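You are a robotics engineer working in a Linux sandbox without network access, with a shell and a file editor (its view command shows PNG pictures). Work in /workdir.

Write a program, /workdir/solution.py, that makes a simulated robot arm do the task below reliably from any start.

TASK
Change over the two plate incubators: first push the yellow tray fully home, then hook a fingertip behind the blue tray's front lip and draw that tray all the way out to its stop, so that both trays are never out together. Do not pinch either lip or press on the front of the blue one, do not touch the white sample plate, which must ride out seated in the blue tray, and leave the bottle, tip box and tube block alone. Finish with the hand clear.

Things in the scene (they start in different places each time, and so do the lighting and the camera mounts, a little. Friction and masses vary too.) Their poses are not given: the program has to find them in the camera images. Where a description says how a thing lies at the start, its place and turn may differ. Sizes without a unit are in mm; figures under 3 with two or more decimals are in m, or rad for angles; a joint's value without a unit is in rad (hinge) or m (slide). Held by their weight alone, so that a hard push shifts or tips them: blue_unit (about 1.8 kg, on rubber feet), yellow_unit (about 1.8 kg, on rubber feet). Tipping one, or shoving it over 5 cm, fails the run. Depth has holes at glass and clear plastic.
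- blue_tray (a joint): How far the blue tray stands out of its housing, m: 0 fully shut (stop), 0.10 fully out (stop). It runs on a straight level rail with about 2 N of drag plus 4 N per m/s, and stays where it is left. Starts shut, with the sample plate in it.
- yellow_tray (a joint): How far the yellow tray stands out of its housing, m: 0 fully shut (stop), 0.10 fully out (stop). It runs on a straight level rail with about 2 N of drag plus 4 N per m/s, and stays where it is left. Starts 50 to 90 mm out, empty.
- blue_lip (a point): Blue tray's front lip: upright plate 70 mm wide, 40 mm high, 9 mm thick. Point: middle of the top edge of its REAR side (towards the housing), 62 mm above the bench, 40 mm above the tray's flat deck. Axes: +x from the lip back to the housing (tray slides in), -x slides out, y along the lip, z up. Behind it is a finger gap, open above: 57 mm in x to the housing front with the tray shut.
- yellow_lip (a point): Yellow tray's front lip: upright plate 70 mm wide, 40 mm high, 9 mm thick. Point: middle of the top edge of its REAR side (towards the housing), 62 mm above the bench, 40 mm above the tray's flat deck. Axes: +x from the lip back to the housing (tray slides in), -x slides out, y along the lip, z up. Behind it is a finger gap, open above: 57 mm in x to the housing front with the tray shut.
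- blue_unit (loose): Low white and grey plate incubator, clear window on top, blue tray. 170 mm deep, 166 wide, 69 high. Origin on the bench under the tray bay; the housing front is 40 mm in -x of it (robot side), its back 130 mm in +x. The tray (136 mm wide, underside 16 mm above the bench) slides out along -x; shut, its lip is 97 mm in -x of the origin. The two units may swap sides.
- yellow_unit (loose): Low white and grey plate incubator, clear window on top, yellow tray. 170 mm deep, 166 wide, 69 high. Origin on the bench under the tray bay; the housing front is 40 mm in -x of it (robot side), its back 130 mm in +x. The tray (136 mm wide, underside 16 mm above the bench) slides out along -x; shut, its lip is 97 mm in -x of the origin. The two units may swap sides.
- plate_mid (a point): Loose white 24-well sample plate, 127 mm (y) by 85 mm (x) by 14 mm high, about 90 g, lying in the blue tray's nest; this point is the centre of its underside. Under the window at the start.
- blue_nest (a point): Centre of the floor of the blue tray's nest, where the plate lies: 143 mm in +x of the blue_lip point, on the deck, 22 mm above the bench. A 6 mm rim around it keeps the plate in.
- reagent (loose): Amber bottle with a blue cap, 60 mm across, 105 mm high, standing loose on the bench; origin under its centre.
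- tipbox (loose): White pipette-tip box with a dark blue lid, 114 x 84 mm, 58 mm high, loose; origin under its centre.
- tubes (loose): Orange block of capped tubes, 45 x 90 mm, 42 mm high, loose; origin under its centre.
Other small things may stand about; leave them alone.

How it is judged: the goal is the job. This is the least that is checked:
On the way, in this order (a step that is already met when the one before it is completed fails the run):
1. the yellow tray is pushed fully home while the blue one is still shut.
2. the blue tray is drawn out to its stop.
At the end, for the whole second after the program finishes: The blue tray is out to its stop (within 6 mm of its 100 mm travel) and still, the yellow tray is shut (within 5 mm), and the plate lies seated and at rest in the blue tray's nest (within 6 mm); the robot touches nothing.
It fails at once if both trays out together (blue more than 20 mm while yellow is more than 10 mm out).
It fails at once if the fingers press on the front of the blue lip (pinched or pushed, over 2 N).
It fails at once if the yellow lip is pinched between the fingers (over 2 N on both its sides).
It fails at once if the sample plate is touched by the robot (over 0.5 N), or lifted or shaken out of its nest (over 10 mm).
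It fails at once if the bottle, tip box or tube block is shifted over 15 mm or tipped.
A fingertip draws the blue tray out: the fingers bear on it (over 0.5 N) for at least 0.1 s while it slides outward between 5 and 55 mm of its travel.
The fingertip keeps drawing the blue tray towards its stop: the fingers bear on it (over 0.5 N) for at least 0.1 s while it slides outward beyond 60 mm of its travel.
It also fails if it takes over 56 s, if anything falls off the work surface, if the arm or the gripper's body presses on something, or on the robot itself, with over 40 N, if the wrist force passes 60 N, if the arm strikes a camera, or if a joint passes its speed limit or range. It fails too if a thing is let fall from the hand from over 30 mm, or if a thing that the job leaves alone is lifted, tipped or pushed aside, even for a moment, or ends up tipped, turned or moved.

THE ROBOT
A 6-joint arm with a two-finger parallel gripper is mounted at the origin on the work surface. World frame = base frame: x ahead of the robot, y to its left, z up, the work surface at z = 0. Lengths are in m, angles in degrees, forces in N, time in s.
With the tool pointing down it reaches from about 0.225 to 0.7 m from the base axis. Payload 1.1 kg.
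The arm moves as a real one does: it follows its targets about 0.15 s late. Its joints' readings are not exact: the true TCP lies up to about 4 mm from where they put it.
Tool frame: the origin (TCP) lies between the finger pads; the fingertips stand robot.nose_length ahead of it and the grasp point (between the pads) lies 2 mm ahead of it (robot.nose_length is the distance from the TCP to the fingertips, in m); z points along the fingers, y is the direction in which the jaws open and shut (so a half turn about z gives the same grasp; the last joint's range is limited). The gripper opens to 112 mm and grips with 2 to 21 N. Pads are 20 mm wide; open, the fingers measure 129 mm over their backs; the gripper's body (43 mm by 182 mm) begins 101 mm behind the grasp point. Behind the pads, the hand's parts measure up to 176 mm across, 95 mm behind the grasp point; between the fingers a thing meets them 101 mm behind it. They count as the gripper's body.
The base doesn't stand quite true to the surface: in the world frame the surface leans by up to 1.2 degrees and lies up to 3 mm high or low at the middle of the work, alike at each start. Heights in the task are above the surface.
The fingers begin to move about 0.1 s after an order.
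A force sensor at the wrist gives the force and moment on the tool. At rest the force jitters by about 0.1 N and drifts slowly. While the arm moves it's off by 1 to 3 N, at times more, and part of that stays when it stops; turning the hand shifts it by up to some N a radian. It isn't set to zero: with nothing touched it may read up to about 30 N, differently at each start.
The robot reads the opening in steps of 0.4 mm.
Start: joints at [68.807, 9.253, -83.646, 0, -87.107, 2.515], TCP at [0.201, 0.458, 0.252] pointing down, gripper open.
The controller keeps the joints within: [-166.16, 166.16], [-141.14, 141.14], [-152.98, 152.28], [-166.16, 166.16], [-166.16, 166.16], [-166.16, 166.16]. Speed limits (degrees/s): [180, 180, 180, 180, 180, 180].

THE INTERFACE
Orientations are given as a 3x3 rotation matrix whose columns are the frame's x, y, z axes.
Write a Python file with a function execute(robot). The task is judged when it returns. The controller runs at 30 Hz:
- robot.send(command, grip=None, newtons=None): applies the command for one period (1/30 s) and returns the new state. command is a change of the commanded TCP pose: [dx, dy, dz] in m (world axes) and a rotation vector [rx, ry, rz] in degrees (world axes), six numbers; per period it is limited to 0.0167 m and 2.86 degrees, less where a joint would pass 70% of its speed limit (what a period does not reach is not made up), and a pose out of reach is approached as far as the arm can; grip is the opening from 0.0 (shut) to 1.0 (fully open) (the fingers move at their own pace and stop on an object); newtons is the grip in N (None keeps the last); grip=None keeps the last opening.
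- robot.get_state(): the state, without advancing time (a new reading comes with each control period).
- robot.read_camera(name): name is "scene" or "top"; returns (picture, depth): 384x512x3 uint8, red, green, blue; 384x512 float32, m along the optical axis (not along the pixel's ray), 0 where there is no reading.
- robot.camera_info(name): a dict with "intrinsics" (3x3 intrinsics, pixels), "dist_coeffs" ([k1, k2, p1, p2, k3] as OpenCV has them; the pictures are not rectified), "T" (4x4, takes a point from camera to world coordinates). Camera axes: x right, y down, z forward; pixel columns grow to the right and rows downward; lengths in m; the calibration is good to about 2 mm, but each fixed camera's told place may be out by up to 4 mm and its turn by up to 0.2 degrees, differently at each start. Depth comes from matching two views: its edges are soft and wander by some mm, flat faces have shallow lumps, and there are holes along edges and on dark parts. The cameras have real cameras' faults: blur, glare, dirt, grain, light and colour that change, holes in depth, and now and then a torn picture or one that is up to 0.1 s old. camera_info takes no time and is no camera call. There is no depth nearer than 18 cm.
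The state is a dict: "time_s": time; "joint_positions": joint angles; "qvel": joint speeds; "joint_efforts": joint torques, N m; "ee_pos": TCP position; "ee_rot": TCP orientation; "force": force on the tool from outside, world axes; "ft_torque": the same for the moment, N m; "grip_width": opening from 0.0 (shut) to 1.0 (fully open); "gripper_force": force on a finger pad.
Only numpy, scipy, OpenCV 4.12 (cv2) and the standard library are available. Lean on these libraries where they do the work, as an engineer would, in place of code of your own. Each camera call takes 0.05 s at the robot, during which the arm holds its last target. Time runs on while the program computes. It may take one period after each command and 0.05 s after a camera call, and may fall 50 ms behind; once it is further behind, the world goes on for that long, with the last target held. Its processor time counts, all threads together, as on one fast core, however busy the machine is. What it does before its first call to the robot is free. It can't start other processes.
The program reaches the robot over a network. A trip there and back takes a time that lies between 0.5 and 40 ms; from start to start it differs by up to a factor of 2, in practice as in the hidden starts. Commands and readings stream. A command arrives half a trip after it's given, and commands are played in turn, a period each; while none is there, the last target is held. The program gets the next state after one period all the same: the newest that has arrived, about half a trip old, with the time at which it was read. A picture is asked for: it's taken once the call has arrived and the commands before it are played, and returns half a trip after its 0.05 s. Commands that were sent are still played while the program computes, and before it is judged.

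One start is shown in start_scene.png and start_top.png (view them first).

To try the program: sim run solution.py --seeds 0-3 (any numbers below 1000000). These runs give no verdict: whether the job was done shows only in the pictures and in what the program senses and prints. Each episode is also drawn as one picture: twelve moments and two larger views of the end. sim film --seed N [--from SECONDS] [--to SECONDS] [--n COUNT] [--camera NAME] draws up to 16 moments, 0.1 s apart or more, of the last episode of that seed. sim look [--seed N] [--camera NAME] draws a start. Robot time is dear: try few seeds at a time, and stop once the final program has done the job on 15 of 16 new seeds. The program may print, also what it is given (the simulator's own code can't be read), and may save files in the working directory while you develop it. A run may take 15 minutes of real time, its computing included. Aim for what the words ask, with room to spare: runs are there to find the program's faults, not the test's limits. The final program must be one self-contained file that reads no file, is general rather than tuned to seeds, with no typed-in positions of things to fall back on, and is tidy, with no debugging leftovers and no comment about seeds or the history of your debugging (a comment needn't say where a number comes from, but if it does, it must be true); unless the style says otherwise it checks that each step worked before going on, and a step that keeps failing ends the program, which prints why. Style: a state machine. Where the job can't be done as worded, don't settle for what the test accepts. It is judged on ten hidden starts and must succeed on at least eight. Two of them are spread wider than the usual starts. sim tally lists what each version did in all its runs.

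View /workdir/start_scene.png

View /workdir/start_top.png

```bash
cd /workdir; ls -la; sim --help; sim run --help; sim look --help; sim film --help; nproc; python3 -c "import cv2,scipy,numpy;print(cv2.__version__)"; python3 -c "import matplotlib"
```

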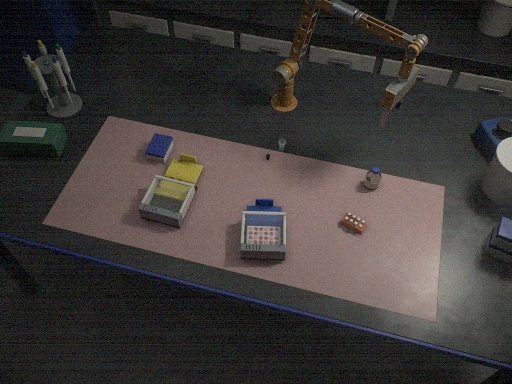

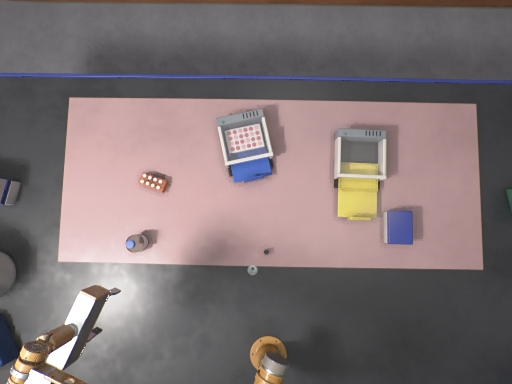

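```text
total 604
drwxr-xr-x  3 agent agent   4096 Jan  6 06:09 .
drwxr-xr-x 23 root  root    4096 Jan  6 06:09 ..
drwxr-xr-x  2 agent agent   4096 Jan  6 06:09 pics
-rw-r--r--  1 agent agent 394305 Jan  1  1970 start_scene.png
-rw-r--r--  1 agent agent 205495 Jan  1  1970 start_top.png
usage: sim [-h] {run,look,film,tally} ...

positional arguments:
  {run,look,film,tally}

options:
  -h, --help            show this help message and exit
usage: sim run [-h] [--seeds SEEDS] [--film] program

positional arguments:
  program

options:
  -h, --help     show this help message and exit
  --seeds SEEDS
  --film
usage: sim look [-h] [--seed SEED] [--camera CAMERA]

options:
  -h, --help       show this help message and exit
  --seed SEED
  --camera CAMERA
usage: sim film [-h] [--seed SEED] [--from START] [--to STOP] [--n N]
                [--camera CAMERA]

options:
  -h, --help       show this help message and exit
  --seed SEED
  --from START
  --to STOP
  --n N
  --camera CAMERA
4
4.12.0
Traceback (most recent call last):
  File "<string>", line 1, in <module>
    import matplotlib
ModuleNotFoundError: No module named 'matplotlib'
```

```bash
cd /workdir; mkdir -p data; cat > cap.py <<'E'
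import numpy as np, pickle, time, os
def execute(robot):
    d={'state':robot.get_state(),'nose':robot.nose_length}
    for c in ('top','scene'):
        d[c]=[robot.read_camera(c) for i in range(5)]
        d[c+'_info']=robot.camera_info(c)
    n=len(os.listdir('/workdir/data'))
    name='/workdir/data/c_%d.pkl'%(time.time_ns()%10**12)
    pickle.dump(d,open(name,'wb'))
    print(name, robot.nose_length, d['state'], d['top_info'], d['scene_info'], [a for a in dir(robot) if a[0]!='_'])
E
sim run cap.py --seeds 0-1; ls data pics; sim tally
```

```text
seed 0: ran (1.95 s)
  peaks (forces smoothed over 0.04 s; joint_speed as a share of its limit): {'wrist_N': 0.31, 'joint_speed': 0.0}
  printed:
    /workdir/data/c_796480896119.pkl 0.014 {'time_s': 0.0, 'joint_positions': array([ 68.94693672,   9.25238851, -84.02296577,   0.16198512,
           -86.92894057,   2.37090096]), 'qvel': array([-0.22865011, -0.04347479, -0.05420426,  0.33075675, -0.10866657,
            0.11864013]), 'joint_efforts': array([ -0.17315609, -12.0547216 ,   7.71166446,  -0.48208306,
            -0.03316903,   0.01350355]), 'ee_pos': array([0.198676  , 0.45746004, 0.24949122]), 'ee_rot': array([[ 0.3976681 ,  0.91752098, -0.00391546],
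           [ 0.91752196, -0.3976784 , -0.00231323],
           [-0.00367954, -0.00267262, -0.99998966]]), 'force': array([  4.52293368,   8.69938882, -14.57187833]), 'ft_torque': array([ 0.20715576, -0.26393995, -0.09270314]), 'gripper_force': 0.0, 'grip_width': 0.9991935483870967} {'intrinsics': array([[345.816,   0.   , 257.164],
           [  0.   , 345.464, 192.316],
           [  0.   ,   0.   ,   1.   ]]), 'dist_coeffs': array([-5.334e-02,  6.130e-02,  9.000e-05,  2.300e-04, -2.032e-02]), 'T': array([[-0.00597512, -0.99576523,  0.09173821,  0.46256621],
           [-0.99991862,  0.00698362,  0.01067617,  0.01246886],
           [-0.01127162, -0.09166695, -0.99572593,  1.20366017],
           [ 0.        ,  0.        ,  0.        ,  1.        ]])} {'intrinsics': array([[493.33333333,   0.        , 255.5       ],
           [  0.        , 493.33333333, 191.5       ],
           [  0.        ,   0.        ,   1.        ]]), 'dist_coeffs': array([0., 0., 0., 0., 0.]), 'T': array([[-0.24993447,  0.78187867, -0.57113791,  1.67884795],
           [ 0.96802842,  0.21475141, -0.12962564,  0.29921531],
           [ 0.02130115, -0.58527564, -0.81055455,  1.66185448],
           [ 0.        ,  0.        ,  0.        ,  1.        ]])} ['Unreachable', 'camera_info', 'get_state', 'nose_length', 'read_camera', 'send']
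seed 1: ran (1.91 s)
  peaks (forces smoothed over 0.04 s; joint_speed as a share of its limit): {'wrist_N': 0.31, 'joint_speed': 0.0}
  printed:
    /workdir/data/c_795980493473.pkl 0.014 {'time_s': 0.0, 'joint_positions': array([ 68.94895079,   9.25423432, -84.02577458,   0.15998033,
           -86.92837162,   2.37622832]), 'qvel': array([-0.29815083,  0.00551838, -0.03938095,  0.36840265,  0.08473226,
            0.20633409]), 'joint_efforts': array([-1.65860487e-01, -1.20988381e+01,  7.72831556e+00, -4.77086817e-01,
            4.00774598e-03,  3.13757808e-02]), 'ee_pos': array([0.1986657 , 0.45745274, 0.249455  ]), 'ee_rot': array([[ 0.39771938,  0.91749879, -0.00390839],
           [ 0.91749945, -0.39772986, -0.00239248],
           [-0.00374958, -0.00263441, -0.9999895 ]]), 'force': array([ 1.29722642, -8.28888207, -3.7574345 ]), 'ft_torque': array([-0.08503183,  0.03730894, -0.10355212]), 'gripper_force': 0.0, 'grip_width': 0.9991935483870967} {'intrinsics': array([[345.816,   0.   , 257.164],
           [  0.   , 345.464, 192.316],
           [  0.   ,   0.   ,   1.   ]]), 'dist_coeffs': array([-5.334e-02,  6.130e-02,  9.000e-05,  2.300e-04, -2.032e-02]), 'T': array([[-0.02024384, -0.99468296,  0.1009752 ,  0.44780459],
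           [-0.99968311,  0.02164951,  0.01284448,  0.02197851],
           [-0.01496225, -0.10068318, -0.99480603,  1.22661503],
           [ 0.        ,  0.        ,  0.        ,  1.        ]])} {'intrinsics': array([[493.33333333,   0.        , 255.5       ],
           [  0.        , 493.33333333, 191.5       ],
           [  0.        ,   0.        ,   1.        ]]), 'dist_coeffs': array([0., 0., 0., 0., 0.]), 'T': array([[-0.22582081,  0.78366368, -0.57868489,  1.68034118],
           [ 0.97393084,  0.19474623, -0.1163298 ,  0.27771186],
           [ 0.02153326, -0.58986875, -0.80721198,  1.62508127],
           [ 0.        ,  0.        ,  0.        ,  1.        ]])} ['Unreachable', 'camera_info', 'get_state', 'nose_length', 'read_camera', 'send']
2 run
data:
c_795980493473.pkl
c_796480896119.pkl

pics:
version 1, cap.py: 2 runs, on seeds 0-1; peak wrist force 0 N, highest fall 0 mm, largest shift of a thing to be left alone 0 mm
The program as it stands hasn't run.
```

```bash
cd /workdir; mv data/c_796480896119.pkl data/s0.pkl; mv data/c_795980493473.pkl data/s1.pkl
cat > v.py <<'E'
import pickle,cv2,numpy as np,sys
for s in sys.argv[1:]:
    d=pickle.load(open(f'data/s{s}.pkl','rb'))
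    rows=[]
    for c in ('top','scene'):
        im,dp=d[c][0]
        I=d[c+'_info'];K=I['intrinsics'];T=I['T']
        u,v=np.meshgrid(np.arange(512),np.arange(384))
        n=cv2.undistortPoints(np.stack([u,v],-1).reshape(-1,1,2).astype(float),K,I['dist_coeffs']).reshape(384,512,2)
        P=np.dstack([n,np.ones((384,512))])*dp[...,None]@T[:3,:3].T+T[:3,3]
        z=cv2.applyColorMap(np.clip((P[...,2]+.02)/.12*255,0,255).astype(np.uint8),cv2.COLORMAP_TURBO); z[dp==0]=0
        sl=(slice(70,290),slice(100,440)) if c=='top' else (slice(100,320),slice(80,420))
        rows.append(np.hstack([cv2.resize(x[sl],None,fx=3,fy=3,interpolation=cv2.INTER_NEAREST) for x in (im[...,::-1],z)]))
    cv2.imwrite(f'v{s}.png',np.vstack(rows))
E
python3 v.py 0 1; for s in 2 3 4 5; do sim look --seed $s; done; ls pics
```

View /workdir/v0.png

View /workdir/v1.png

```text
picture: /workdir/pics/look_1.png
picture: /workdir/pics/look_2.png
picture: /workdir/pics/look_3.png
picture: /workdir/pics/look_4.png
look_1.png
look_2.png
look_3.png
look_4.png
```

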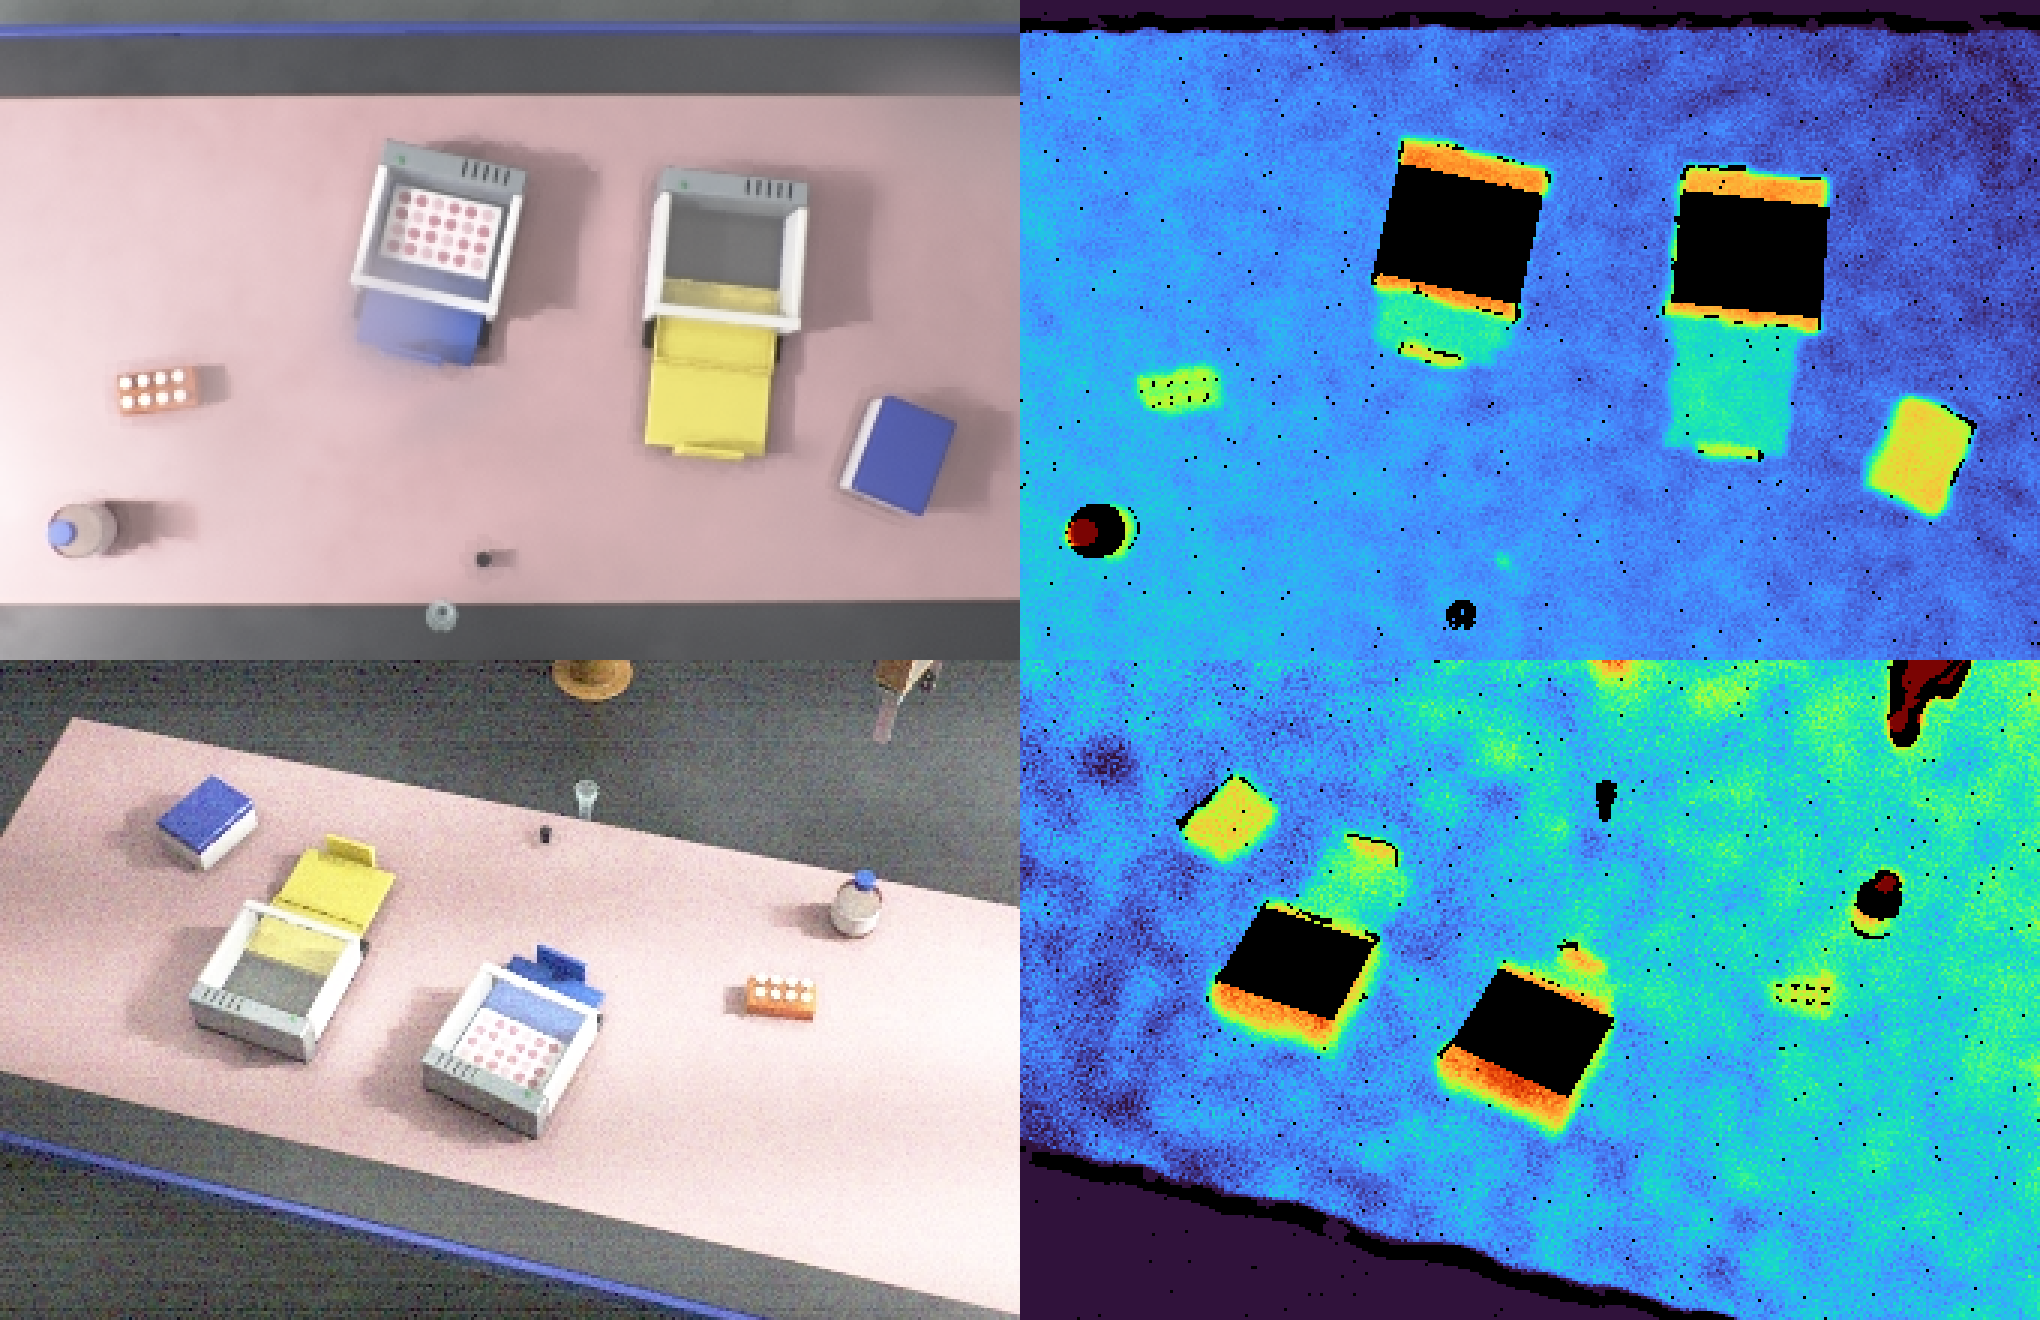

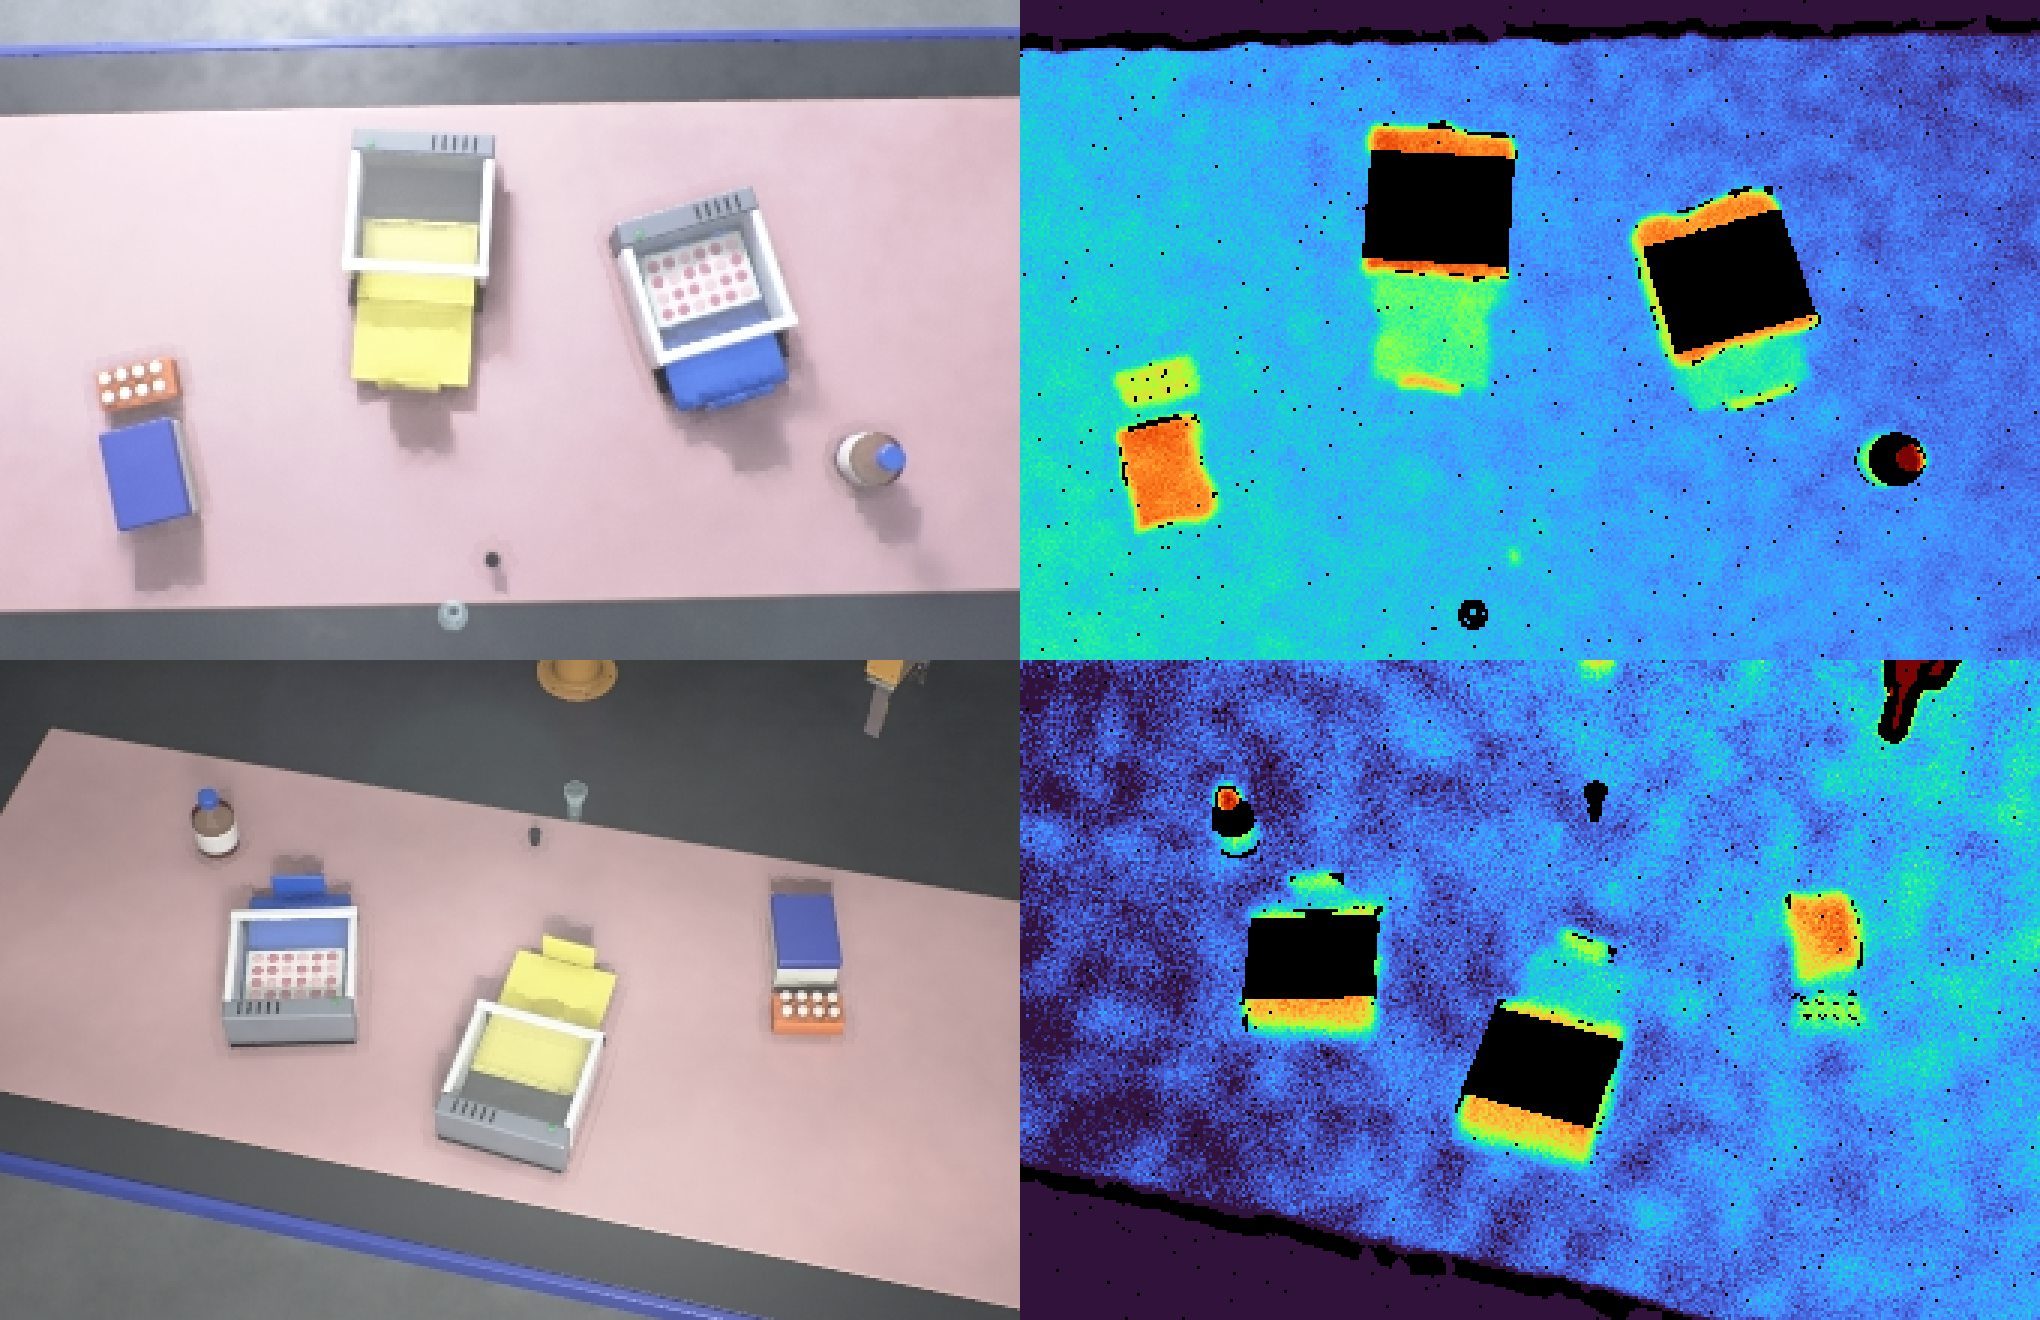

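```bash
cd /workdir; for s in 6 7 8 9 10 11 12 13 14 15 16 17; do sim look --seed $s --camera top; done >/dev/null; python3 -c "
import cv2,numpy as np
ims=[cv2.imread(f'pics/look_{i}.png') for i in range(1,17)]
print([i.shape for i in ims])
ims=[cv2.resize(i,(512,384)) for i in ims]
cv2.imwrite('m.png',np.vstack([np.hstack(ims[i:i+4]) for i in range(0,16,4)]))"
```

View /workdir/m.png

```text
[(384, 512, 3), (384, 512, 3), (384, 512, 3), (384, 512, 3), (384, 512, 3), (384, 512, 3), (384, 512, 3), (384, 512, 3), (384, 512, 3), (384, 512, 3), (384, 512, 3), (384, 512, 3), (384, 512, 3), (384, 512, 3), (384, 512, 3), (384, 512, 3)]
```

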